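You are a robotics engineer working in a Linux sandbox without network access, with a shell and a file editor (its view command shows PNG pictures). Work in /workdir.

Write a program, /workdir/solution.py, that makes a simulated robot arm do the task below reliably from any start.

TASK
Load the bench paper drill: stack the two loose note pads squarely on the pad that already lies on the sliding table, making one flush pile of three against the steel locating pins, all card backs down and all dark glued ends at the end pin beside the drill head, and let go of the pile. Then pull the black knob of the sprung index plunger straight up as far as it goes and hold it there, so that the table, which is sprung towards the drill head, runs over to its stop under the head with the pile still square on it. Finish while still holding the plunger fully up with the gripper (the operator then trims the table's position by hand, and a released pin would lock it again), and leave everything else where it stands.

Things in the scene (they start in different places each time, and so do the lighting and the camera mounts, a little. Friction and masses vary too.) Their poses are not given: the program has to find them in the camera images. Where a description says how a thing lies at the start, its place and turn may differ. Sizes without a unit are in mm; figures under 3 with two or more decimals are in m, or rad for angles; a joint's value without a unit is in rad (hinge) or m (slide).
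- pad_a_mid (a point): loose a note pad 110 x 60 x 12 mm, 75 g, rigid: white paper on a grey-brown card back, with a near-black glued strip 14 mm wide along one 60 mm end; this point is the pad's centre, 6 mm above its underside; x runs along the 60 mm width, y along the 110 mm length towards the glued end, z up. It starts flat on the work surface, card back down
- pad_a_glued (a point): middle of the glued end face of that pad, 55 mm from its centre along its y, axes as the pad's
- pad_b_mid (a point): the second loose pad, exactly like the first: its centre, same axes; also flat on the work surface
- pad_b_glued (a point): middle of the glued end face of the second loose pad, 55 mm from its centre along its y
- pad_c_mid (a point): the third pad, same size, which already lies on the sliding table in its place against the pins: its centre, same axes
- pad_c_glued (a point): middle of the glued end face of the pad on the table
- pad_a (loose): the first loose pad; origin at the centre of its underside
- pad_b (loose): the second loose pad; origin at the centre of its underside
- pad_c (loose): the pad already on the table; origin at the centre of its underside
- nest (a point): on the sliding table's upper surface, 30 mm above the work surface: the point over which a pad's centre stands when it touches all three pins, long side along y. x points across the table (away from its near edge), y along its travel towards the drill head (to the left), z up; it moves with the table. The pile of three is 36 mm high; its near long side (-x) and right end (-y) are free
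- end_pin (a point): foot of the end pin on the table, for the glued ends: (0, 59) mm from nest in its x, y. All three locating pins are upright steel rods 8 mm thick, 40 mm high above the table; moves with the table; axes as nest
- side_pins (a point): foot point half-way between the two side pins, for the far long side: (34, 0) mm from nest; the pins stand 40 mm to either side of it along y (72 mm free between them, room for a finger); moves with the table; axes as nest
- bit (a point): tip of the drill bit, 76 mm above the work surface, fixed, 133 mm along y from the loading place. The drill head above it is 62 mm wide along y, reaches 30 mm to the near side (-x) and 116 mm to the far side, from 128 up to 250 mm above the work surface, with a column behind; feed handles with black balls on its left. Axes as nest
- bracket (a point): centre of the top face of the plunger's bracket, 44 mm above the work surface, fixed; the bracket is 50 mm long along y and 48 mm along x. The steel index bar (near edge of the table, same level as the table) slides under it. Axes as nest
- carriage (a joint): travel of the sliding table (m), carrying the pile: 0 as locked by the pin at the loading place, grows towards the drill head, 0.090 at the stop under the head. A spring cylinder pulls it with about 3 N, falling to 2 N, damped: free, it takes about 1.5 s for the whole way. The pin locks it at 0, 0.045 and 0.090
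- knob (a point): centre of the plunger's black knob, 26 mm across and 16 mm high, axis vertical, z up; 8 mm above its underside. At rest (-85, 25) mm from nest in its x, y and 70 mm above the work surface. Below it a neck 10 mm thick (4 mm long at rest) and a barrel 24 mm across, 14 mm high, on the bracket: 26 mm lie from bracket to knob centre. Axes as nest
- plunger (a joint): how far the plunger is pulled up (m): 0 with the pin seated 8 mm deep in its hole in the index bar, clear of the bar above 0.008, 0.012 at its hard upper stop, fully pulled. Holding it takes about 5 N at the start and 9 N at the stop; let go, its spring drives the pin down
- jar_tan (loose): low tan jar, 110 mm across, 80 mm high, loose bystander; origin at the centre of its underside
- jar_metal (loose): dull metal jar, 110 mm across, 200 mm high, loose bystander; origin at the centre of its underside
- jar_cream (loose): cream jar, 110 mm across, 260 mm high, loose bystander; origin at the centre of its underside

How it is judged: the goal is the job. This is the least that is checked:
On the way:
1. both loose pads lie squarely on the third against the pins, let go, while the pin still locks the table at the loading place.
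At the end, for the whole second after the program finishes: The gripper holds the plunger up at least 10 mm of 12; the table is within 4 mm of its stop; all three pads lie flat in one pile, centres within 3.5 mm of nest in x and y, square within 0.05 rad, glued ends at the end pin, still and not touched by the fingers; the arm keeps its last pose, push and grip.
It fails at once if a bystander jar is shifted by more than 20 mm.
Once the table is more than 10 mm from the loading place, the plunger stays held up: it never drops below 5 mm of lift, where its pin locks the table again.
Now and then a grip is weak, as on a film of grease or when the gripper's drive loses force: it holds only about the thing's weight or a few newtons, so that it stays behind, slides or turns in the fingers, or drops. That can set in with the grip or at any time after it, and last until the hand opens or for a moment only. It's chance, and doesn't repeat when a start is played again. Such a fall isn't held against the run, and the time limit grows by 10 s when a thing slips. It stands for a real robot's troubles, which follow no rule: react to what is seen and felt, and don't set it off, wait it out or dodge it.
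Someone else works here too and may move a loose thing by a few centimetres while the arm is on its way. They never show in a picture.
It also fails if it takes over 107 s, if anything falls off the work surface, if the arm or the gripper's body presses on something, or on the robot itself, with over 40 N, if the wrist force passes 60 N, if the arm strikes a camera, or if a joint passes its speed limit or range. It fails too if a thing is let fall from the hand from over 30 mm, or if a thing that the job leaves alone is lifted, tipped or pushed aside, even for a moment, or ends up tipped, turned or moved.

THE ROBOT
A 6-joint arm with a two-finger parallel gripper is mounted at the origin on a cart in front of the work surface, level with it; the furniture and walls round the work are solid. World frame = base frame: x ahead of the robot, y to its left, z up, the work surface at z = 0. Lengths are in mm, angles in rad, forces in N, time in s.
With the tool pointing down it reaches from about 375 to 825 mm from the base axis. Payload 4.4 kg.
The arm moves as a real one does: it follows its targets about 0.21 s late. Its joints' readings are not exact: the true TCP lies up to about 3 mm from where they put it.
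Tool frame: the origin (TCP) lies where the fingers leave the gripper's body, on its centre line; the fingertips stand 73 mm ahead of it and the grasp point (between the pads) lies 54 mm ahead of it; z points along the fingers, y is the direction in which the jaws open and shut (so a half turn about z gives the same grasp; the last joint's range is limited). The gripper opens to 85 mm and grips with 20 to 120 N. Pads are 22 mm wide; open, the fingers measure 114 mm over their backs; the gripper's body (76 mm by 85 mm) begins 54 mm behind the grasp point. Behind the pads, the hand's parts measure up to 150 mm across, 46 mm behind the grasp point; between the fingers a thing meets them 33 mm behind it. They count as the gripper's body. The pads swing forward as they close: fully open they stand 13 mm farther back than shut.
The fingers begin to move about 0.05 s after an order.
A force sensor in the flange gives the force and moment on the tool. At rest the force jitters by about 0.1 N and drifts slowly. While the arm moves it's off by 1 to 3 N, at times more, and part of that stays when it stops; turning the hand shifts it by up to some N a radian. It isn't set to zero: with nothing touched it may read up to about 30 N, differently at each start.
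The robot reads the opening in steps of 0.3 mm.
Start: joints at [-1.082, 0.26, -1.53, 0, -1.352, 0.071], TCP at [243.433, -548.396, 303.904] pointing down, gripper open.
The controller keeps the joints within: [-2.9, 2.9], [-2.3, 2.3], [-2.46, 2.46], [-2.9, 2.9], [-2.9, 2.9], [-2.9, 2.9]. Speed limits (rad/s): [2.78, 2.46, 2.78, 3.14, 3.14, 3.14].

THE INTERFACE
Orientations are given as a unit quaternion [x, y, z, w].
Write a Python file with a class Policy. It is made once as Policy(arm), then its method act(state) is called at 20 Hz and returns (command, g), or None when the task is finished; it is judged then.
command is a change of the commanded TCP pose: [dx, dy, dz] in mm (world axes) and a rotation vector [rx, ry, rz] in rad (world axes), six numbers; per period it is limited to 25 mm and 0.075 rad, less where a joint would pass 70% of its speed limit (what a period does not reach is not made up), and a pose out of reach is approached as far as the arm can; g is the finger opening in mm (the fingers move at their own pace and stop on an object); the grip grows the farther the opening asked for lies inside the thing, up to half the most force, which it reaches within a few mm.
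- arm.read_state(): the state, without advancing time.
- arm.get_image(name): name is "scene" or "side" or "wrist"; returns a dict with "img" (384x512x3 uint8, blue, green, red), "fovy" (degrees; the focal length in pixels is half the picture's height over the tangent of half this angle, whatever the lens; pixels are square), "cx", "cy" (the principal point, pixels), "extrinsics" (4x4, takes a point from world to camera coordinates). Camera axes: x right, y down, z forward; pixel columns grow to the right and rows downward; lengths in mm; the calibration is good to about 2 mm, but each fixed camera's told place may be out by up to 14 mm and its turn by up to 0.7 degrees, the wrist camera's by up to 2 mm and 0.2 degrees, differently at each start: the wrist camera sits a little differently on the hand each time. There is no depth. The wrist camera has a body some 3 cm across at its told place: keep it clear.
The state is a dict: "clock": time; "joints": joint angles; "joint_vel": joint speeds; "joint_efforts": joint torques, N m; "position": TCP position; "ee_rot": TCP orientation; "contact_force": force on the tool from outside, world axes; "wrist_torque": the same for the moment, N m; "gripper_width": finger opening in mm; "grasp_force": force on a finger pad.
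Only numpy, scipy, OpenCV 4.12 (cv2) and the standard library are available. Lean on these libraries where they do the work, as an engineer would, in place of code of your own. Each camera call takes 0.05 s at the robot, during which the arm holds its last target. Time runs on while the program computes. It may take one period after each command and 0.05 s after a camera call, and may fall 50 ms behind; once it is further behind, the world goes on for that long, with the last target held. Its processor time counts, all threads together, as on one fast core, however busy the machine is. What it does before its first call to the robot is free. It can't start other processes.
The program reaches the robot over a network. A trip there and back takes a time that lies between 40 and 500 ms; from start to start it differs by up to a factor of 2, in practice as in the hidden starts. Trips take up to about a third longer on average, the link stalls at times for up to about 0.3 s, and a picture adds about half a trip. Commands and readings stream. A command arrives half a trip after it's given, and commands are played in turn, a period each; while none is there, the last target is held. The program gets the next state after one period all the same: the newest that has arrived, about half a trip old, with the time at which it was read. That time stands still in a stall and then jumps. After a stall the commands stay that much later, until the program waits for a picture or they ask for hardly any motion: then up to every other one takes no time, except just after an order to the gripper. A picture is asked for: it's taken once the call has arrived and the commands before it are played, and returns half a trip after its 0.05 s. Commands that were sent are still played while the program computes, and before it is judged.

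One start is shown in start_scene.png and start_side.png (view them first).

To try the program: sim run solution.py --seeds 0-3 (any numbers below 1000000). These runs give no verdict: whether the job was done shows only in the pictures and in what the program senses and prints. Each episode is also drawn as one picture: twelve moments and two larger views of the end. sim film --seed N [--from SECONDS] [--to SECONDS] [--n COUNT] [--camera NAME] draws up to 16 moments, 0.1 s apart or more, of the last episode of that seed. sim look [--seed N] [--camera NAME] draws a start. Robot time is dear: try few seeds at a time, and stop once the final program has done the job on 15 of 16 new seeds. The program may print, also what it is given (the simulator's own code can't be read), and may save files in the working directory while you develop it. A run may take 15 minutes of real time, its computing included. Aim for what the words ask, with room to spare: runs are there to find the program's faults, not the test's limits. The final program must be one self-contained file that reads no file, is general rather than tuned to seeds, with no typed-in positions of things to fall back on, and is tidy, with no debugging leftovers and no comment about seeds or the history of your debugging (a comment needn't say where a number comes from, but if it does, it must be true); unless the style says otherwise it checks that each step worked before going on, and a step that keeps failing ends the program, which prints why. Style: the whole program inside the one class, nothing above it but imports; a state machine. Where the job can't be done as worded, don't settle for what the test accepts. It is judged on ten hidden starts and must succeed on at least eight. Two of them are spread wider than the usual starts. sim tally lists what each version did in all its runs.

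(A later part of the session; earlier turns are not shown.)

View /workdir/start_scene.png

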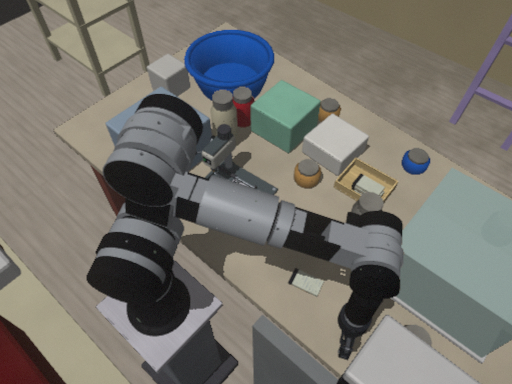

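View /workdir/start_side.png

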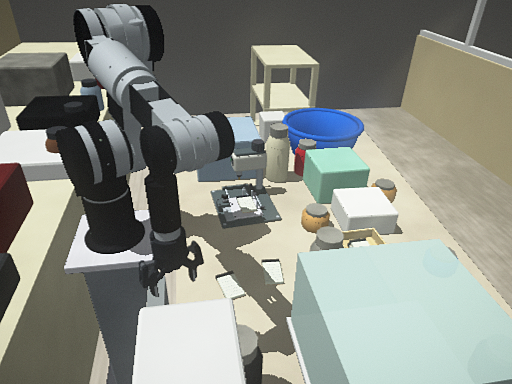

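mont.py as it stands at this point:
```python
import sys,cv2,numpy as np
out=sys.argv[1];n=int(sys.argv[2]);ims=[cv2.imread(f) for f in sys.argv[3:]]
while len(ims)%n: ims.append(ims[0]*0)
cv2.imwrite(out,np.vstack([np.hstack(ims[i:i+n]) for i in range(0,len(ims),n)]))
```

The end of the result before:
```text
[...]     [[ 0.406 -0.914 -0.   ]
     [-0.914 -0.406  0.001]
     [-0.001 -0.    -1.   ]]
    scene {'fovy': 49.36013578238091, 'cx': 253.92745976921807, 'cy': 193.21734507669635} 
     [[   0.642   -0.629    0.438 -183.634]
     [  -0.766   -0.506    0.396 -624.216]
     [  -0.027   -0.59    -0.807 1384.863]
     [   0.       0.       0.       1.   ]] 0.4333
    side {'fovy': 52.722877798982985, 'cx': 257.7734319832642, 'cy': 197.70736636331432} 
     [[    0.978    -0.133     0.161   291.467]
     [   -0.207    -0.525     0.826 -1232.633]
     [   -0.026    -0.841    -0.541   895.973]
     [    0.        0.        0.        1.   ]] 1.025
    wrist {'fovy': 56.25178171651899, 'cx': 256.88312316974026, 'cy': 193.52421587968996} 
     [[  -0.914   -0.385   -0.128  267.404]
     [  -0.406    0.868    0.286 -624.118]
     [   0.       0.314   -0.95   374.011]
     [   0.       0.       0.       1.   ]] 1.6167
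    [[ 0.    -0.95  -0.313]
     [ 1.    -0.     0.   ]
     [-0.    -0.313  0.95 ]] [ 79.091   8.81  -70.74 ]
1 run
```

```bash
cd /workdir; cat > ortho.py <<'E'
import pickle,numpy as np,cv2
def K(im):
    f=192/np.tan(np.radians(im['fovy'])/2); return np.array([[f,0,im['cx']],[0,f,im['cy']],[0,0,1]])
def ortho(im,z,x0,x1,y0,y1,s):
    # up = +x, left=+y
    P=K(im)@np.array(im['extrinsics'])[:3]
    A=np.array([[0,-s,x1],[-s,0,y1],[0,0,z],[0,0,1.]])
    return cv2.warpPerspective(im['img'],P@A,(int((y1-y0)/s),int((x1-x0)/s)),flags=cv2.INTER_CUBIC|cv2.WARP_INVERSE_MAP)
if __name__=='__main__':
    o=[]
    for n in ['scene','side']:
        a=ortho(pickle.load(open(f'd/p0_{n}.pkl','rb')),0,100,1100,-800,700,2)
        for x in range(100,1100,100):
            for y in range(-800,700,100): cv2.circle(a,((700-y)//2,(1100-x)//2),2 if (x%500 or y%500) else 5,(0,0,255),-1)
        o.append(a)
    cv2.imwrite('m1.png',np.hstack(o))
E
python3 ortho.py
cat > p1.py <<'E'
import numpy as np, pickle, cv2, time
from scipy.spatial.transform import Rotation as R
class Policy:
    def __init__(s,arm): s.arm=arm; s.gen=None; s.g=85
    def act(s,st):
        s.st=st
        if s.gen is None:
            s.p=np.array(st['position']); s.R=R.from_quat(st['ee_rot']); s.gen=s.run(); s.tag='%d'%abs(st['contact_force'][0]*1000); s.n=0; print(s.tag)
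        return next(s.gen,None)
    def move(s,p,yaw):
        Rg=R.from_euler('z',yaw)*R.from_euler('x',np.pi)
        d=np.array(p)-s.p; rv=(Rg*s.R.inv()).as_rotvec()
        n=int(max(np.linalg.norm(d)/10,np.linalg.norm(rv)/0.04,6))
        u=np.diff((1-np.cos(np.linspace(0,np.pi,n+1)))/2)
        for k in u: yield np.r_[d*k,rv*k],s.g
        s.p=np.array(p,float); s.R=Rg
        for i in range(8): yield np.zeros(6),s.g
    def snap(s,n='wrist'):
        im=s.arm.get_image(n); im['st']=s.arm.read_state()
        print(n,im['st']['clock'],im['st']['position']-s.p,im['st']['joints'])
        pickle.dump(im,open(f'd/p1_{s.tag}_{s.n}.pkl','wb')); cv2.imwrite(f'd/p1_{s.tag}_{s.n}.png',im['img']); s.n+=1
    def run(s):
        np.set_printoptions(precision=3,suppress=True)
        s.snap('side')
        yield from s.move([330,-450,420],-1.3)
        yield from s.move([520,-290,420],-np.pi/2); s.snap()
        yield from s.move([520,0,420],-np.pi/2); s.snap(); s.snap('scene'); s.snap('side')
        yield from s.move([520,60,330],-np.pi/2); s.snap()
E
sim run p1.py --seeds 0-1; python3 mont.py m2.png 3 d/p1_*.png
```

View /workdir/m1.png

View /workdir/m2.png

```text
seed 0: ran (10.5 s)
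  peaks (forces smoothed over 0.04 s; joint_speed as a share of its limit): {'wrist_N': 1.28, 'joint_speed': 0.27}
  printed:
    4021
    side 0.4333 [-0.004  0.016 -0.031] [-1.082  0.261 -1.53   0.    -1.352  0.071]
    wrist 3.8917 [-0.303 -0.369  1.462] [-0.438  0.212 -1.356  0.    -1.572  1.134]
    wrist 6.3333 [-0.197 -0.968  2.373] [ 0.081  0.008 -1.574 -0.001 -1.556  1.653]
    scene 6.9083 [ 0.161 -0.286  0.435] [ 0.082  0.012 -1.574 -0.001 -1.556  1.653]
    side 7.5167 [ 0.174 -0.26   0.43 ] [ 0.082  0.012 -1.574 -0.001 -1.556  1.653]
    wrist 9.025 [ 0.952 -0.876  0.928] [ 0.195  0.047 -1.714 -0.001 -1.381  1.768]
seed 1: ran (10.49 s)
  peaks (forces smoothed over 0.04 s; joint_speed as a share of its limit): {'wrist_N': 1.27, 'joint_speed': 0.27}
  printed:
    970
    side 0.4 [ 0.002 -0.002  0.007] [-1.082  0.261 -1.53   0.    -1.352  0.071]
    wrist 3.8583 [-0.343 -0.439  1.413] [-0.438  0.212 -1.356  0.    -1.572  1.134]
    wrist 6.3167 [-0.218 -0.911  2.352] [ 0.081  0.008 -1.574 -0.001 -1.556  1.653]
    scene 6.8917 [ 0.17  -0.314  0.446] [ 0.082  0.012 -1.574 -0.001 -1.556  1.653]
    side 7.5 [ 0.165 -0.285  0.438] [ 0.082  0.012 -1.574 -0.001 -1.556  1.653]
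    wrist 8.9917 [ 0.939 -0.952  0.914] [ 0.195  0.047 -1.714 -0.001 -1.381  1.768]
seed 0 drawn, picture: /workdir/pics/film_3_0.png
seed 1 drawn, picture: /workdir/pics/film_3_1.png
2 run
```

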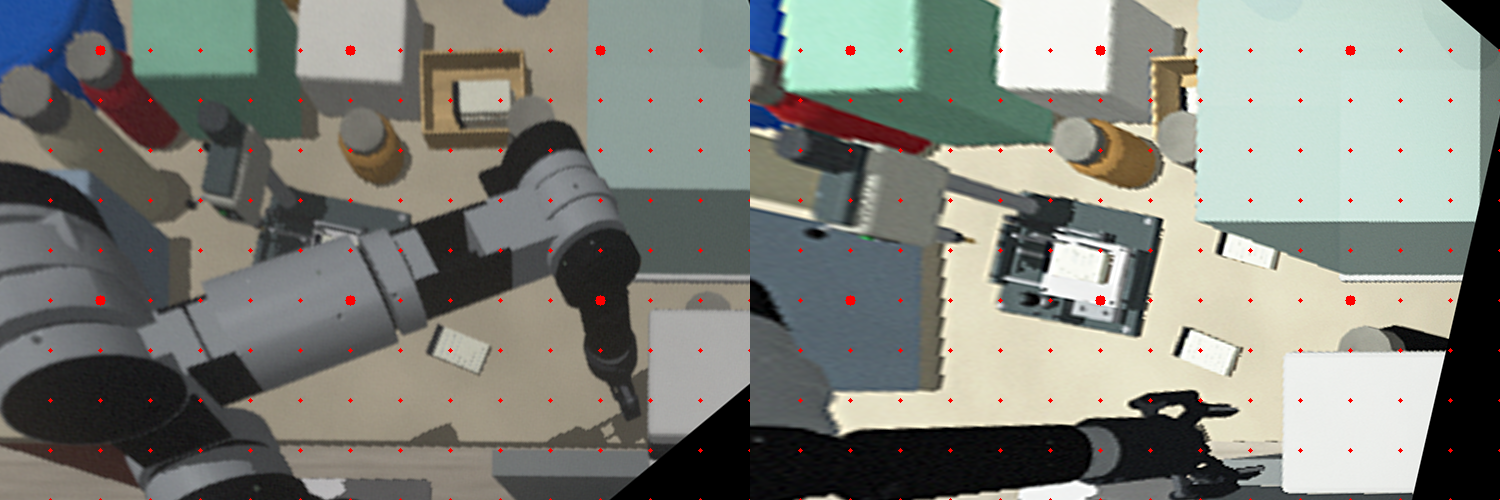

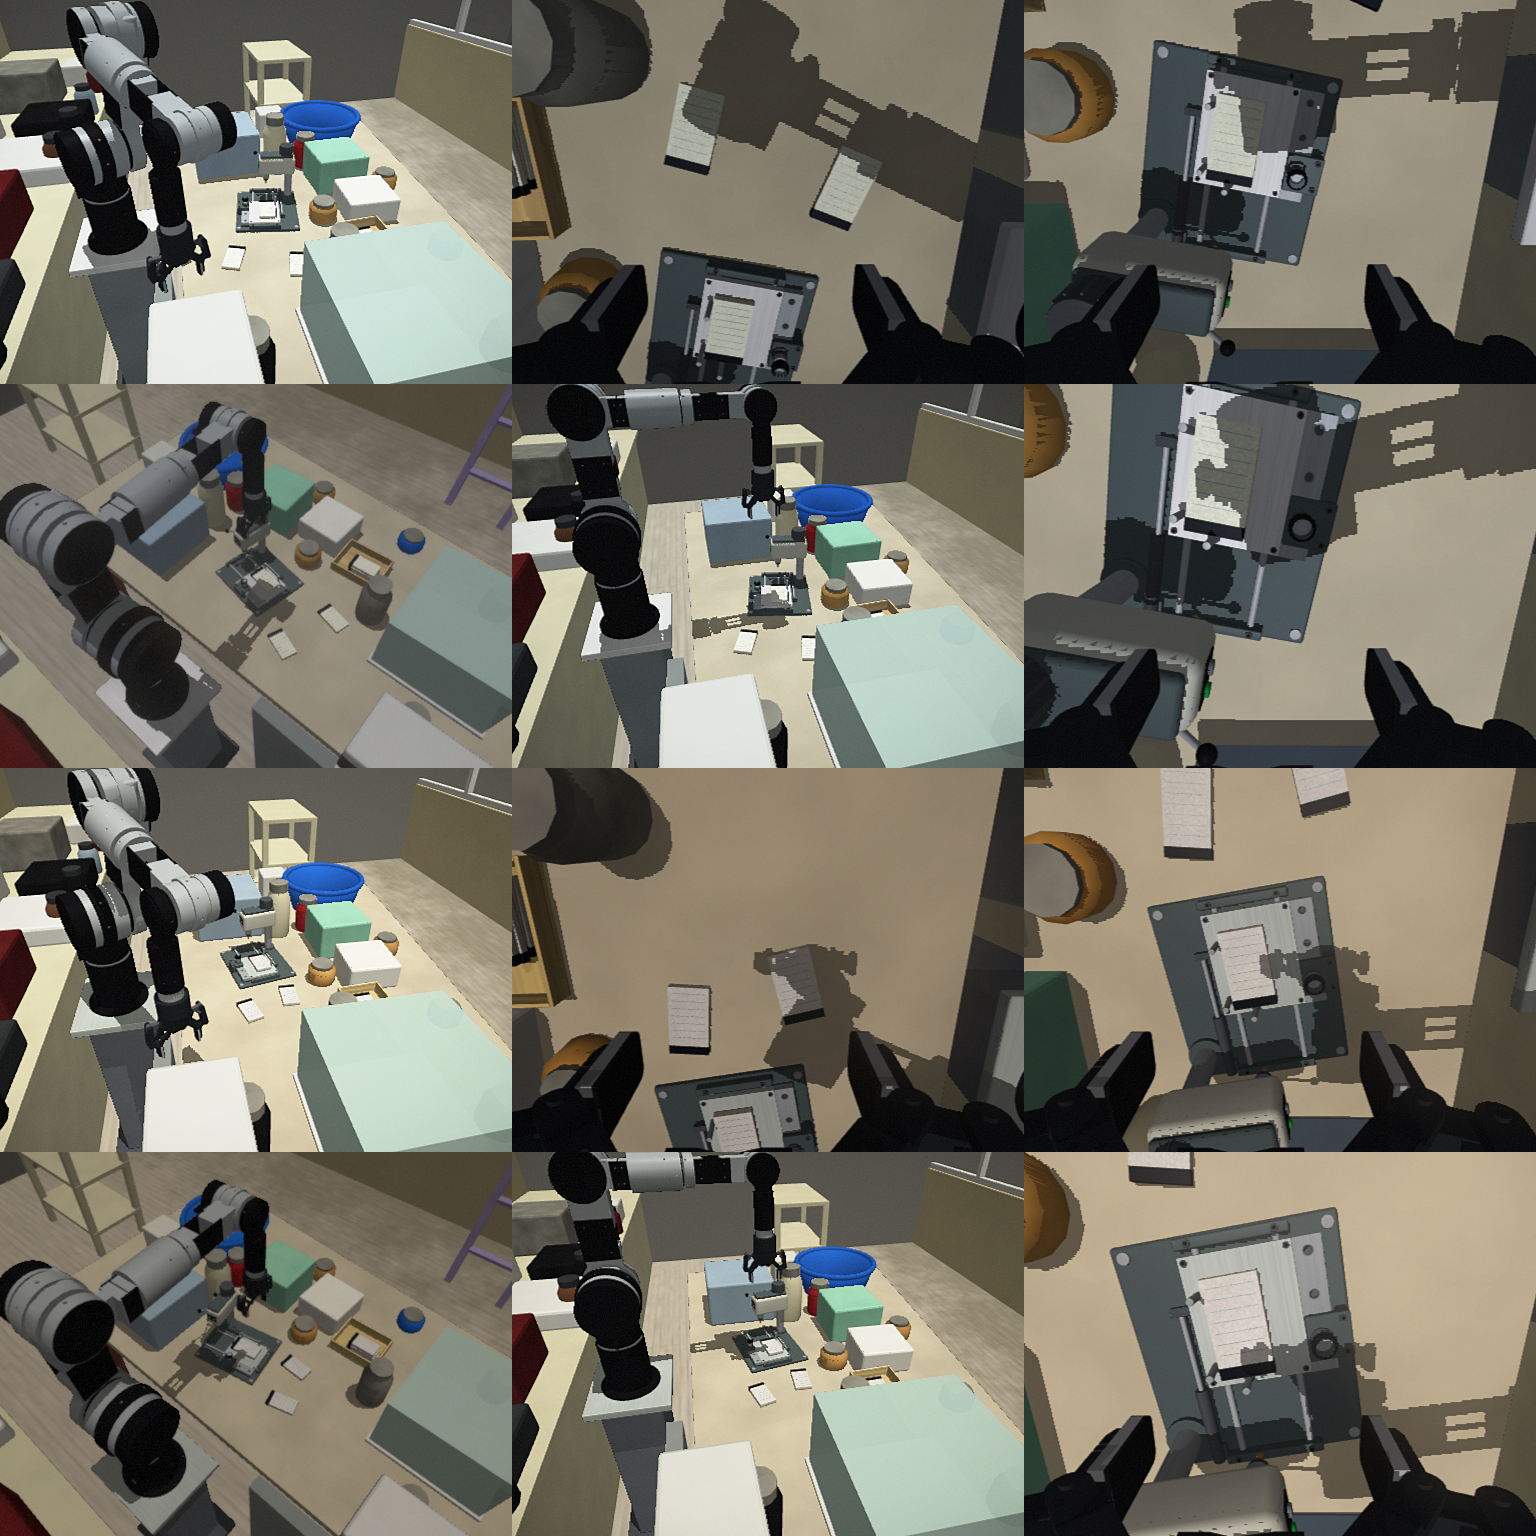

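```bash
cd /workdir; cat > z.py <<'E'
from ortho import *
o=[]
for t in ['4021','970']:
    r=[]
    for n in [2,5]:
        im=pickle.load(open(f'd/p1_{t}_{n}.pkl','rb'))
        a=ortho(im,42,420,720,-80,240,0.4)
        r.append((255*(a/255.)**0.7).astype(np.uint8))
        from scipy.spatial.transform import Rotation as R
        T=np.linalg.inv(im['extrinsics']);st=im['st'];Rt=R.from_quat(st['ee_rot']).as_matrix()
        print(im['fovy'],im['cx'],im['cy'],R.from_matrix(Rt.T@T[:3,:3]).as_euler('xyz',degrees=True),Rt.T@(T[:3,3]-st['position']))
    o.append(np.hstack(r))
cv2.imwrite('m1.png',np.vstack(o))
E
python3 z.py
```

View /workdir/m1.png

```text
56.25178171651899 256.88312316974026 193.52421587968996 [-1.82142320e+01  5.51056771e-02  9.00121016e+01] [ 79.76733936   8.98528649 -70.79850513]
56.25178171651899 256.88312316974026 193.52421587968996 [-18.19766844   0.11938184  89.95099868] [ 79.45796259   9.07297459 -70.92723379]
56.25178171651899 256.88312316974026 193.52421587968996 [-1.82137835e+01  5.60904750e-02  9.00153148e+01] [ 79.8254359    8.9778051  -70.78762391]
56.25178171651899 256.88312316974026 193.52421587968996 [-18.19653016   0.12486095  89.9416956 ] [ 79.37268276   9.12623738 -70.85214567]
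```

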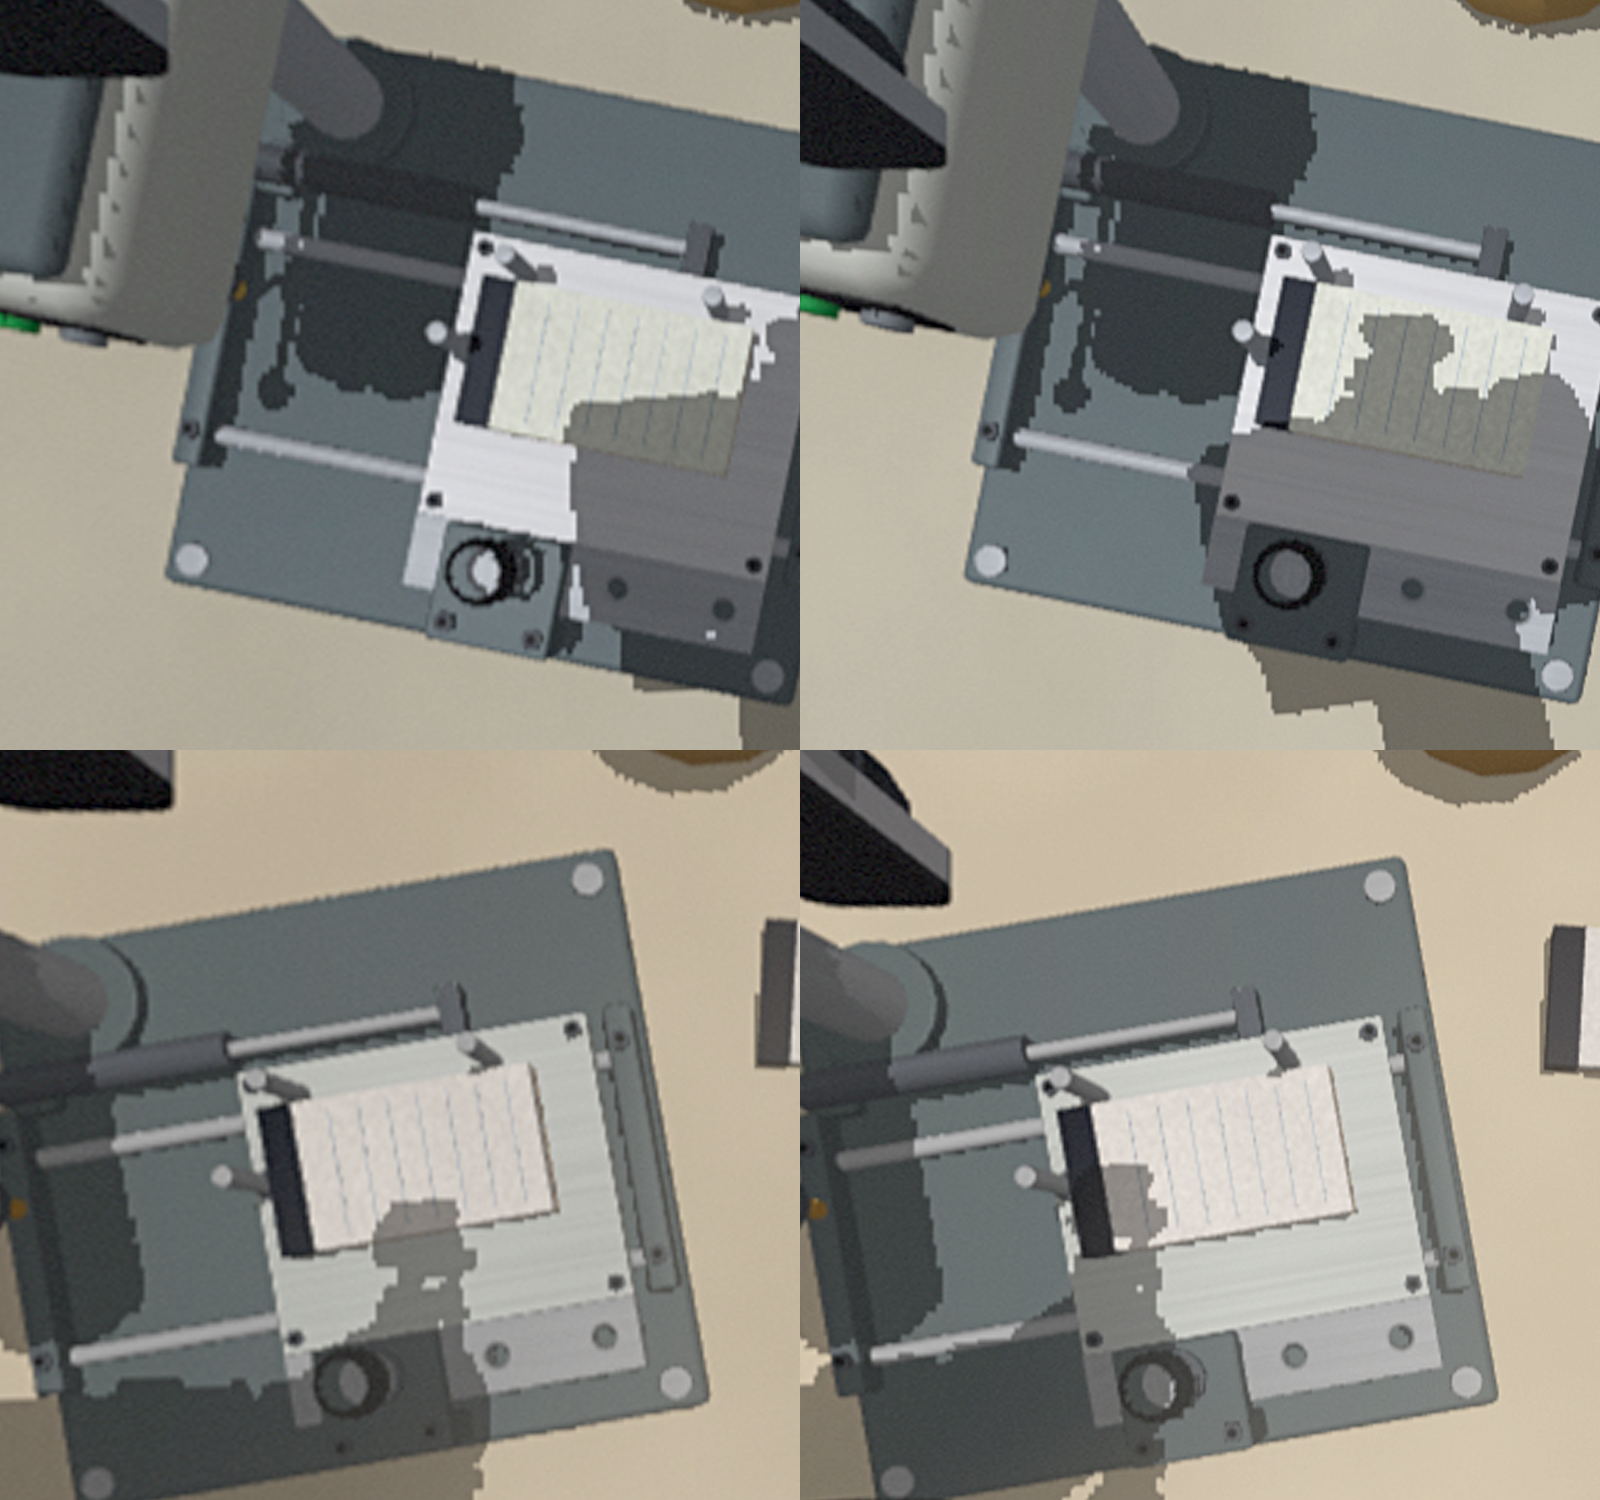

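```bash
cd /workdir; cat > vis.py <<'E'
import cv2
import numpy as np
from scipy.optimize import least_squares
from scipy.spatial.transform import Rotation


class Vision:
    PAD_W, PAD_L, PAD_H, STRIP = 60.0, 110.0, 12.0, 14.0
    KNOB_XY, KNOB_TOP, KNOB_D = (-85.0, 25.0), 78.0, 26.0

    @staticmethod
    def frame(x=0.0, y=0.0, z=0.0, yaw=0.0, tilt=(0.0, 0.0)):
        """Homogeneous transform from a place and a rotation vector (tilt, yaw)."""
        T = np.eye(4)
        T[:3, :3] = cv2.Rodrigues(np.array([*tilt, yaw], float))[0]
        T[:3, 3] = x, y, z
        return T

    @staticmethod
    def yaw(T):
        return np.arctan2(T[1, 0] - T[0, 1], T[0, 0] + T[1, 1])

    @staticmethod
    def project(P, points):
        q = points @ P[:, :3].T + P[:, 3]
        return q[..., :2] / q[..., 2:]

    def view(self, shot):
        img = shot["img"].astype(np.float32)
        f = img.shape[0] / 2 / np.tan(np.radians(shot["fovy"]) / 2)
        K = np.array([[f, 0, shot["cx"]], [0, f, shot["cy"]], [0, 0, 1]])
        E = np.array(shot["extrinsics"])
        return {"img": img, "log": np.log(img.mean(2) + 8), "P": K @ E[:3], "camera": np.linalg.inv(E)}

    def plan_view(self, view, plane, half, step):
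        n = int(half / step)
        H = view["P"] @ plane @ np.array([[step, 0, -n * step], [0, step, -n * step], [0, 0, 0], [0, 0, 1]])
        flags = cv2.INTER_LINEAR | cv2.WARP_INVERSE_MAP
        return cv2.warpPerspective(view["log"], H, (2 * n + 1, 2 * n + 1), flags=flags)

    def spot_strips(self, view, centre, radius, count):
        step, found = 2.0, []
        for yaw in np.radians(np.arange(0, 360, 6)):
            plane = self.frame(*centre, yaw)
            plan = self.plan_view(view, plane, radius + 70, step)
            n = len(plan); m = 34
            small, large = cv2.blur(plan, (3, 3)), cv2.blur(plan, (15, 5))
            def at(im, x, y):
                i, j = m + int(y / step), m + int(x / step)
                return im[i:n - 2 * m + i, j:n - 2 * m + j]
            strip = [at(large, x, 48) for x in (-14, 14)]
            inner = np.minimum(*[at(large, x, 34) - s for x, s in zip((-14, 14), strip)])
            outer = np.minimum(*[at(large, x, 64) - s for x, s in zip((-14, 14), strip)])
            ends = [at(small, 34 * s, 48) - at(small, 26 * s, 48) for s in (-1, 1)]
            tips = np.minimum(*[at(small, 26 * s, 36) - at(small, 26 * s, 46) for s in (-1, 1)])
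            paper = at(cv2.erode(small, np.ones((41, 23), np.uint8)), 0, -6) - np.maximum(*strip)
            score = np.minimum(inner, 1.5) + np.minimum(tips, 1.5) + 0.5 * sum(np.minimum(e, 1.2) for e in [outer, *ends])
            seen = np.minimum(at(small, -26, 48), at(small, 26, 48)) > 1.9
            score = score * ((paper > 0.1) & seen)
            peaks = (score == cv2.dilate(score, np.ones((15, 15), np.uint8))) & (score > 2.0)
            for i, j in zip(*np.nonzero(peaks)):
                found.append((score[i, j] + 0.1 * inner[i, j], plane @ self.frame((j + m - n // 2) * step, (i + m - n // 2) * step)))
        kept = []
        for s, T in sorted(found, key=lambda f: -f[0]):
            if all(np.linalg.norm((T - U) @ [0, 30, 0, 1]) > 20 for _, U in kept):
                kept.append((s, T))
        return kept[:count]

    def outline(self, pad, eye):
        """Short pieces of the pad's visible edges: middles, outward normals, brightness signs."""
        w, l, h = self.PAD_W / 2, self.PAD_L / 2, self.PAD_H
        eye = np.linalg.solve(pad, eye)
        pieces = []
        for x in np.linspace(-24, 24, 7):
            pieces += [(x, l - self.STRIP, 0, 0, -1, 1), (x, -l, 0, 0, -1, 0), (x, l, -h * (eye[1] > l), 0, 1, 1)]
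        for side in (-1, 1):
            pieces += [(side * w, y, 0, side, 0, 0) for y in np.linspace(-49, 35, 11)]
            pieces += [(side * w, y, -h * (side * eye[0] > w), side, 0, 1) for y in (46, 48, 50)]
        pieces = np.array(pieces, float)
        return pieces[:, :3], np.c_[pieces[:, 3:5], np.zeros(len(pieces))], pieces[:, 5] > 0

    def find_edges(self, view, pad, window):
        mid, normal, dark = self.outline(pad, view["camera"][:, 3])
        across, along = np.arange(-32, 33) * 0.2, np.linspace(-3.5, 3.5, 8)
        tangent = np.cross(normal, [0, 0, 1])
        grid = mid[:, None, None] + normal[:, None, None] * across[:, None, None] + tangent[:, None, None] * along[:, None]
        P = view["P"] @ pad
        uv = self.project(P, grid).astype(np.float32)
        colour = cv2.remap(view["img"], uv.reshape(len(mid), -1, 2), None, cv2.INTER_LINEAR, borderMode=cv2.BORDER_REPLICATE)
        colour = colour.reshape(*uv.shape[:3], 3).mean(2)
        px = np.median(np.linalg.norm(uv[:, 1, 0] - uv[:, 0, 0], axis=1))
        from scipy.ndimage import gaussian_filter1d
        slope = gaussian_filter1d(colour, 0.5 / px, axis=1, order=1) / px / (colour.mean((1, 2), keepdims=True) + 20)
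        grey = slope.mean(2)
        tint = np.linalg.norm(slope - grey[..., None], axis=2)
        strength = np.where(dark[:, None], grey, np.hypot(grey, tint))
        crest = (strength >= np.roll(strength, 1, 1)) & (strength >= np.roll(strength, -1, 1)) & (strength > 0.015)
        merit = crest * np.sqrt(np.clip(strength, 0, np.where(dark, 1, 0.1)[:, None])) * np.exp(-0.5 * (across / window) ** 2)
        offset = across[merit.argmax(1)]
        ok = (merit.max(1) > 0) & (np.abs(offset) < 2.5 * window)
        hit = mid + normal * offset[:, None]
        a, b = self.project(P, hit), self.project(P, hit + tangent)
        n = (b - a)[:, ::-1] * [1, -1]
        return mid, a, n / np.linalg.norm(n, axis=1, keepdims=True), ok

    def fit_pad(self, views, guess, height=3.0, tilt=0.003):
        slack = np.array([30, 30, height, 1, tilt, tilt])
        def pose(p):
            return guess @ self.frame(*p[:4], p[4:])
        def misses(p):
            return np.concatenate([((self.project(v["P"] @ pose(p), mid) - uv) * n).sum(1)[ok] for v, (mid, uv, n, ok) in zip(views, edges)])
        def cost(p):
            r = misses(p) / 0.5
            return np.r_[np.sign(r) * np.sqrt(np.log1p(r * r)), p / slack]
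        p = np.zeros(6)
        for window in (2.5, 1.5, 1.0, 0.7):
            edges = [self.find_edges(v, pose(p), window) for v in views]
            p = least_squares(cost, p, x_scale=[1, 1, 1, .02, .02, .02], max_nfev=12).x
        return pose(p), (np.abs(misses(p)) < 0.8).sum() / sum(len(e[0]) for e in edges)

    def find_knob(self, view, nest):
        plane = nest @ self.frame(*self.KNOB_XY); plane[2, 3] = self.KNOB_TOP
        step = 0.5
        plan = self.plan_view(view, plane, 24, step)
        r = np.hypot(*np.mgrid[-32:33, -32:33]) * step
        ring = ((r > 9) & (r < 13)).astype(np.float32)
        sc = cv2.matchTemplate(plan, -ring, cv2.TM_CCOEFF_NORMED, mask=((r > 5) & (r < 15.5)).astype(np.float32))
        _, best, _, (j, i) = cv2.minMaxLoc(np.nan_to_num(sc, posinf=0, neginf=0))
        return plane @ self.frame((j - len(sc) // 2) * step, (i - len(sc) // 2) * step), best
E
cat > t1.py <<'E'
from vis import *
import pickle,glob,time
np.set_printoptions(precision=2,suppress=True)
V=Vision()
for t in ['4021','970']:
  for n in [1,2,5]:
    v=V.view(pickle.load(open(f'd/p1_{t}_{n}.pkl','rb')))
    for z in (12,42):
      t0=time.time();c=V.spot_strips(v,(520,-200 if n==1 else 50,z),300,6); print(t,n,z,round(time.time()-t0,2))
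      for s,T in c:
        t0=time.time();U,q=V.fit_pad([v],T,height=10); k,ks=V.find_knob(v,U)
        print('   %.2f'%s,T[:3,3],U[:3,3],'%.3f q=%.2f'%(V.yaw(U),q),'knob',(np.linalg.inv(U)@k)[:2,3],'%.2f'%ks,round(time.time()-t0,2))
E
python3 t1.py
```

```text
4021 1 12 0.13
   4.97 [ 613.34 -299.58   12.  ] [ 611.04 -300.53   14.47] -0.270 q=1.00 knob [-83.02  27.5 ] 0.14 0.03
   4.89 [ 408.83 -218.55   12.  ] [ 404.71 -218.86   15.84] -0.382 q=0.98 knob [-81.5  24. ] 0.08 0.02
   4.75 [ 637.07 -208.6    12.  ] [ 635.15 -209.     18.4 ] 2.877 q=0.27 knob [-88.  24.] 0.12 0.02
   4.63 [576.48  27.22  12.  ] [576.42  36.01   3.56] -0.193 q=0.82 knob [-87.01  20.52] 0.18 0.02
   4.49 [ 437.87 -129.15   12.  ] [ 438.14 -127.11    9.84] 2.780 q=0.41 knob [-92.49  19.03] 0.09 0.03
   4.41 [278.17 -81.51  12.  ] [276.55 -82.98  13.98] -0.948 q=0.33 knob [-84.   24.5] 0.26 0.02
4021 1 42 0.12
   4.97 [ 408.5  -229.17   42.  ] [ 404.81 -219.01   16.26] -0.382 q=0.98 knob [-81.49  23.99] 0.08 0.02
   4.88 [ 447.54 -141.47   42.  ] [ 442.   -132.62   21.6 ] 2.750 q=0.39 knob [-93.    29.52] 0.19 0.03
   4.85 [ 607.34 -308.53   42.  ] [ 610.9  -300.65   14.98] -0.270 q=1.00 knob [-83.02  27.49] 0.13 0.02
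   4.64 [570.65  -0.16  42.  ] [572.54  -1.58  43.43] -0.192 q=1.00 knob [-82.02  17.03] 0.37 0.02
   4.53 [ 627.3  -214.63   42.  ] [ 634.33 -210.23   22.99] 2.870 q=0.27 knob [-88.5  22. ] 0.12 0.02
   4.42 [ 291.34 -104.46   42.  ] [278.23 -87.88  20.99] -0.845 q=0.29 knob [-86.49  33.  ] 0.17 0.02
4021 2 12 0.11
   4.74 [573.99   5.81  12.  ] [570.7   -1.04  41.53] -0.195 q=0.98 knob [-84.01  23.51] 0.64 0.02
   4.43 [275.98 208.92  12.  ] [272.4  215.05   7.23] -0.923 q=0.29 knob [-78.51  21.52] 0.22 0.03
   3.95 [420. 218.  12.] [423.1  221.2    8.77] 1.568 q=0.29 knob [-86.   25.5] 0.19 0.02
   3.78 [412.62 291.18  12.  ] [417.04 283.67  17.17] 1.835 q=0.33 knob [-90.01  24.  ] 0.15 0.03
   3.71 [420. 256.  12.] [424.2  256.85  22.99] 1.762 q=0.35 knob [-79.99  22.51] 0.10 0.02
   3.67 [660. 222.  12.] [665.   233.62  -0.32] -1.576 q=0.45 knob [-86.5   24.49] 0.14 0.02
4021 2 42 0.12
   4.64 [570.37  -1.6   42.  ] [570.69  -1.12  41.85] -0.195 q=0.98 knob [-84.01  23.51] 0.64 0.02
   4.41 [287.3  189.95  42.  ] [284.17 197.95  34.29] -1.027 q=0.24 knob [-90.5   22.51] 0.20 0.02
   4.03 [431.41 202.09  42.  ] [427.34 217.09  25.58] 1.573 q=0.35 knob [-81.52  30.  ] 0.19 0.02
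   3.78 [649.   200.31  42.  ] [653.68 212.29  26.17] -1.452 q=0.43 knob [-79.99  21.49] 0.14 0.02
   3.73 [428. 234.  42.] [426.47 251.33  30.13] 1.746 q=0.39 knob [-91.51  18.  ] 0.17 0.02
   3.71 [420.76 272.91  42.  ] [418.53 283.1   32.3 ] 1.933 q=0.35 knob [-85.  33.] 0.12 0.03
4021 5 12 0.12
   4.42 [305.4 221.7  12. ] [303.73 223.74   9.35] -1.018 q=0.35 knob [-83.5  25.5] 0.07 0.03
   4.24 [446.27 228.69  12.  ] [446.64 236.21   9.91] 1.588 q=0.29 knob [-82.01  32.5 ] 0.10 0.02
   4.04 [361.48 170.93  12.  ] [349.16 184.87  -0.29] -0.502 q=0.20 knob [-78.99  33.  ] 0.11 0.02
   4.03 [571.2    2.31  12.  ] [570.7    2.94  22.78] -0.214 q=0.65 knob [-83.99  18.01] 0.79 0.02
   3.75 [436.59 286.52  12.  ] [443.95 273.19  21.29] 1.830 q=0.33 knob [-76.97  23.  ] 0.10 0.03
   3.74 [560.87 251.91  12.  ] [560.57 241.31  16.84] -1.622 q=0.24 knob [-88.  26.] 0.18 0.03
4021 5 42 0.11
   4.43 [572.87  -1.81  42.  ] [569.8   -1.3   42.45] -0.196 q=1.00 knob [-84.02  24.01] 0.78 0.02
   4.37 [319.8  196.26  42.  ] [311.54 210.75  31.35] -1.029 q=0.31 knob [-79.5  32. ] 0.16 0.03
   4.34 [454.34 209.74  42.  ] [453.39 211.79  35.66] 1.465 q=0.22 knob [-77.51  17.  ] 0.14 0.02
   4.08 [370.2 156.1  42. ] [365.08 159.93  37.55] -0.503 q=0.20 knob [-86.5  20. ] 0.08 0.03
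   3.86 [612. 214.  42.] [614.2  219.79  37.55] -1.616 q=0.37 knob [-76.98  21.  ] 0.17 0.02
   3.78 [298.91 225.46  42.  ] [301.33 223.9   45.96] -0.632 q=0.33 knob [-87.  23.] 0.11 0.02
970 1 12 0.12
   5.01 [ 629.28 -116.97   12.  ] [ 630.81 -118.61   13.58] -0.053 q=0.94 knob [-86.53  19.02] 0.16 0.02
   5.00 [639.31 -21.49  12.  ] [635.39 -27.85  21.3 ] 3.046 q=0.43 knob [-91.52  27.02] 0.13 0.02
   4.11 [ 469.48 -173.93   12.  ] [ 471.65 -174.52   14.09] 0.254 q=1.00 knob [-79.5   31.04] 0.10 0.02
   4.11 [665.64 -74.09  12.  ] [661.99 -77.64  20.36] -1.568 q=0.45 knob [-76.99  17.01] 0.12 0.03
   3.95 [671.63 -11.64  12.  ] [668.29 -16.76  20.54] -1.887 q=0.41 knob [-84.49  33.  ] 0.07 0.03
   3.93 [665.7  -38.34  12.  ] [663.92 -41.14  18.12] -1.723 q=0.53 knob [-77.52  25.02] 0.16 0.03
970 1 42 0.12
   5.00 [ 621.22 -136.23   42.  ] [ 623.08 -133.3    37.37] -0.058 q=0.94 knob [-89.98  31.99] 0.17 0.02
   4.99 [624. -40.  42.] [622.83 -44.13  47.37] 3.134 q=0.31 knob [-76.99  22.  ] 0.19 0.03
   4.19 [653.18 -89.47  42.  ] [652.01 -89.22  44.56] -1.525 q=0.45 knob [-87.52  30.01] 0.13 0.03
   4.10 [ 474.76 -189.17   42.  ] [ 472.48 -182.82   29.9 ] 0.248 q=0.71 knob [-84.5   17.03] 0.08 0.03
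   3.87 [664.09 -18.96  42.  ] [659.13 -31.65  60.58] -1.991 q=0.35 knob [-83.5  30. ] 0.23 0.03
   3.86 [653.45 -59.18  42.  ] [654.92 -57.68  40.86] -1.650 q=0.49 knob [-92.51  29.99] 0.14 0.03
970 2 12 0.12
   4.73 [559.88  93.24  12.  ] [562.19  97.55   2.24] 0.166 q=0.76 knob [-83.48  23.99] 0.21 0.03
   4.29 [539.92 187.14  12.  ] [540.43 192.87   2.44] -2.852 q=0.45 knob [-76.99  24.49] 0.15 0.03
   4.12 [ 630. -118.   12.] [ 628.45 -117.99   14.25] -0.053 q=0.76 knob [-85.52  18.51] 0.09 0.02
   4.00 [667.42 216.32  12.  ] [669.07 218.67  12.04] -1.453 q=0.35 knob [-93.  17.] 0.11 0.03
   3.89 [635.06 -22.42  12.  ] [631.88 -21.93  21.7 ] 3.079 q=0.49 knob [-79.49  17.01] 0.13 0.03
   3.83 [683.32 292.88  12.  ] [678.14 289.9   17.08] -2.031 q=0.39 knob [-93.    23.52] 0.18 0.03
970 2 42 0.12
   4.88 [556.92  78.3   42.  ] [556.46  78.35  42.58] 0.175 q=0.92 knob [-83.52  23.01] 0.65 0.02
   4.12 [654.96 200.93  42.  ] [653.25 199.83  45.42] -1.460 q=0.43 knob [-81.    23.01] 0.14 0.03
   4.03 [626.89 -23.58  42.  ] [630.22 -22.21  32.15] 3.063 q=0.53 knob [-83.5   27.49] 0.12 0.03
   3.94 [660.74 256.62  42.  ] [667.61 269.18  24.89] -1.876 q=0.37 knob [-83.48  22.  ] 0.07 0.03
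   3.74 [677.96 291.23  42.  ] [677.21 290.87  45.76] -2.198 q=0.37 knob [-85.02  29.5 ] 0.10 0.03
   3.73 [753.27 165.6   42.  ] [756.54 169.14  39.11] 0.901 q=0.41 knob [-93.    21.02] 0.12 0.02
970 5 12 0.12
   4.40 [556.02  89.98  12.  ] [555.    91.46   8.91] 0.149 q=0.61 knob [-87.99  28.51] 0.18 0.03
   4.38 [630.37 224.49  12.  ] [632.72 230.37   4.77] -1.438 q=0.33 knob [-92.97  33.01] 0.16 0.03
   4.35 [540.34 185.18  12.  ] [544.88 191.6   -0.42] -2.969 q=0.53 knob [-87.49  26.98] 0.09 0.03
   3.95 [633.28 -20.23  12.  ] [633.45 -20.16  20.65] 3.035 q=0.41 knob [-77.49  28.49] 0.11 0.03
   3.82 [634.68 273.5   12.  ] [632.64 270.67  13.41] -1.882 q=0.39 knob [-92.    21.99] 0.00 0.03
   3.80 [726.23 194.35  12.  ] [721.97 185.21  25.14] 0.925 q=0.33 knob [-81.5   23.47] 0.14 0.03
970 5 42 0.12
   4.70 [556.51  80.25  42.  ] [555.92  78.5   42.1 ] 0.172 q=0.98 knob [-83.52  23.01] 0.67 0.02
   4.57 [536.96 172.2   42.  ] [538.59 175.23  36.4 ] -2.969 q=0.63 knob [-77.5   32.49] 0.24 0.02
   4.35 [616. 212.  42.] [617.99 216.47  38.15] -1.573 q=0.43 knob [-91.03  18.99] 0.09 0.03
   4.03 [620. -16.  42.] [619.77 -16.96  47.98] 3.094 q=0.45 knob [-84.51  24.51] 0.23 0.03
   3.82 [707.36 155.31  42.  ] [707.76 158.13  37.41] 0.319 q=0.24 knob [-83.5  25.5] 0.24 0.03
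   3.82 [632.88 273.51  42.  ] [630.21 270.66  47.4 ] -2.100 q=0.31 knob [-79.99  23.98] 0.18 0.03
```

```bash
cd /workdir; cat > p2b.py <<'E'

import pickle
R=Rotation
class Policy(Vision):
    def __init__(s,arm): s.arm=arm; s.gen=None; s.g=85; s.log=[]; s.lab=''
    def act(s,st):
        s.st=st
        if s.gen is None:
            s.p=np.array(st['position']); s.R=R.from_quat(st['ee_rot']); s.gen=s.run(); s.tag='%d'%abs(st['contact_force'][0]*1000); s.n=0; print(s.tag)
        c=next(s.gen,None)
        if c is None: pickle.dump(s.log,open('d/p2_log.pkl','wb')); return None
        s.p=s.p+c[:3]; s.R=R.from_rotvec(c[3:])*s.R
        s.log.append((s.lab,s.p.copy(),s.g,st))
        return c,s.g
    def wait(s,n):
        for i in range(n): yield np.zeros(6)
    def move(s,p,yaw,w=10):
        Rg=R.from_euler('z',yaw-np.pi/2)*R.from_euler('x',np.pi)
        d=np.array(p)-s.p; rv=(Rg*s.R.inv()).as_rotvec()
        n=int(max(np.linalg.norm(d)/10,np.linalg.norm(rv)/0.04,np.sqrt(np.linalg.norm(d))*1.6,5))
        for k in np.diff((1-np.cos(np.linspace(0,np.pi,n+1)))/2): yield np.r_[d*k,rv*k]
        yield from s.wait(w)
    def snap(s,n='wrist'):
        im=s.arm.get_image(n); im['st']=s.arm.read_state()
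        print(s.n,im['st']['clock'],im['st']['position']-s.p)
        pickle.dump(im,open(f'd/p2_{s.n}.pkl','wb')); cv2.imwrite(f'd/p2_{s.n}.png',im['img']); s.n+=1
        return s.view(im)
    def fit(s,T,**k):
        v=s.snap();U,q=s.fit_pad([v],T,**k); print('   ',U[:3,3],R.from_matrix(U[:3,:3]).as_rotvec(),q); s.v=v; return U
    def guard(s,d,dist,lab,v=0.15):
        s.lab=lab; d=np.array(d,float); f0=s.st['contact_force']
        for i in range(int(dist/v)):
            if -(s.st['contact_force']-f0)@d>3: break
            yield np.r_[d*v,0,0,0]
        yield from s.wait(14)
        for i in range(5): yield np.r_[-d*.5,0,0,0]
        yield from s.wait(14)
        s.lab=''
    def run(s):
        np.set_printoptions(precision=3,suppress=True)
        yield from s.move([330,-400,330],0,0)
        A=s.frame(404.7,-218,12,-.382); C=s.frame(570,-1.3,42,-.196)
        yield from s.move([*C[:2,3],230],s.yaw(C)); C=s.fit(C)
        yield from s.move([*C[:2,3],170],s.yaw(C)); C=s.fit(C)
        k=C@s.frame(-85,25)
        yield from s.move([*k[:2,3],180],s.yaw(C)); s.fit(C); k,q=s.find_knob(s.v,C); print((np.linalg.inv(C)@k)[:3,3],q)
        yield from s.move([*A[:2,3],180],s.yaw(A)); A=s.fit(A)
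        s.g=72
        yield from s.move([*A[:2,3],100],s.yaw(A)); A=s.fit(A)
        yield from s.move([*A[:2,3],78],s.yaw(A))
        yield from s.guard([0,0,-1],22,'table')
        yield from s.move(s.p+[0,0,5],s.yaw(A))
        s.lab='grip'; s.g=50; yield from s.wait(20); s.fit(A)
        s.lab='lift'; yield from s.move(s.p+[0,0,90],s.yaw(A),25); s.lab=''
        H=s.fit(A@s.frame(z=90),tilt=.1)
        c=C@s.frame(-2,-2)
        yield from s.move([*c[:2,3],s.p[2]],s.yaw(C)); s.fit(c@s.frame(z=60),tilt=.1)
        yield from s.move(s.p-[0,0,44],s.yaw(C),20)
        yield from s.guard(C[:3,0],8,'x')
        yield from s.guard(C[:3,1],8,'y')
        yield from s.guard([0,0,-1],8,'z')
        s.lab='open';s.g=72; yield from s.wait(20);s.lab=''
        s.fit(C@s.frame(z=12))
        yield from s.move([*s.p[:2],170],s.yaw(C));s.fit(C@s.frame(z=12))
E
cat vis.py p2b.py > p2.py; sim run p2.py --seeds 0; python3 mont.py m2.png 3 d/p2_?.png
cat > pl.py <<'E'
import pickle,numpy as np
np.set_printoptions(precision=2,suppress=True,linewidth=200)
L=pickle.load(open('d/p2_log.pkl','rb'))
for lab in ['table','grip','lift','x','y','z','open']:
    l=[x for x in L if x[0]==lab]; print(lab); f0=l[0][3]['contact_force']
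    for _,p,g,s in l[-56::2]: print('%.2f'%s['clock'],p,s['position'],s['contact_force']-f0,'%.1f %.1f'%(s['gripper_width'],s['grasp_force']))
E
python3 pl.py
```

View /workdir/m2.png

```text
seed 0: stopped at 19.56 s: the force at the wrist passed 60 N (19.56 s, 0.05 s of it while the program computed)
  peaks (forces smoothed over 0.04 s; joint_speed as a share of its limit): {'wrist_N': 60.45, 'joint_speed': 0.31}
  printed:
    4021
    0 4.3333 [ 0.191 -0.457  1.536]
        [570.312  -0.883  42.038] [ 0.001  0.    -0.197] 1.0
    1 6.0917 [-0.267 -0.273 -0.312]
        [570.121  -0.746  42.186] [ 0.003  0.    -0.196] 1.0
    2 7.9667 [ 0.365 -0.383  0.98 ]
        [569.65   -1.364  42.294] [ 0.003  0.    -0.196] 1.0
    [-85.02   21.602  35.696] 0.5990481972694397
    3 10.4083 [-0.326  0.321 -0.094]
        [ 403.121 -219.022   13.509] [ 0.002 -0.    -0.381] 1.0
    4 12.25 [ 0.077 -0.204  0.455]
        [ 403.225 -218.332   12.367] [ 0.002 -0.    -0.381] 1.0
seed 0 drawn, picture: /workdir/pics/film_4_0.png
1 run
Traceback (most recent call last):
  File "/workdir/pl.py", line 3, in <module>
    L=pickle.load(open('d/p2_log.pkl','rb'))
                  ~~~~^^^^^^^^^^^^^^^^^^^^^
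FileNotFoundError: [Errno 2] No such file or directory: 'd/p2_log.pkl'
```

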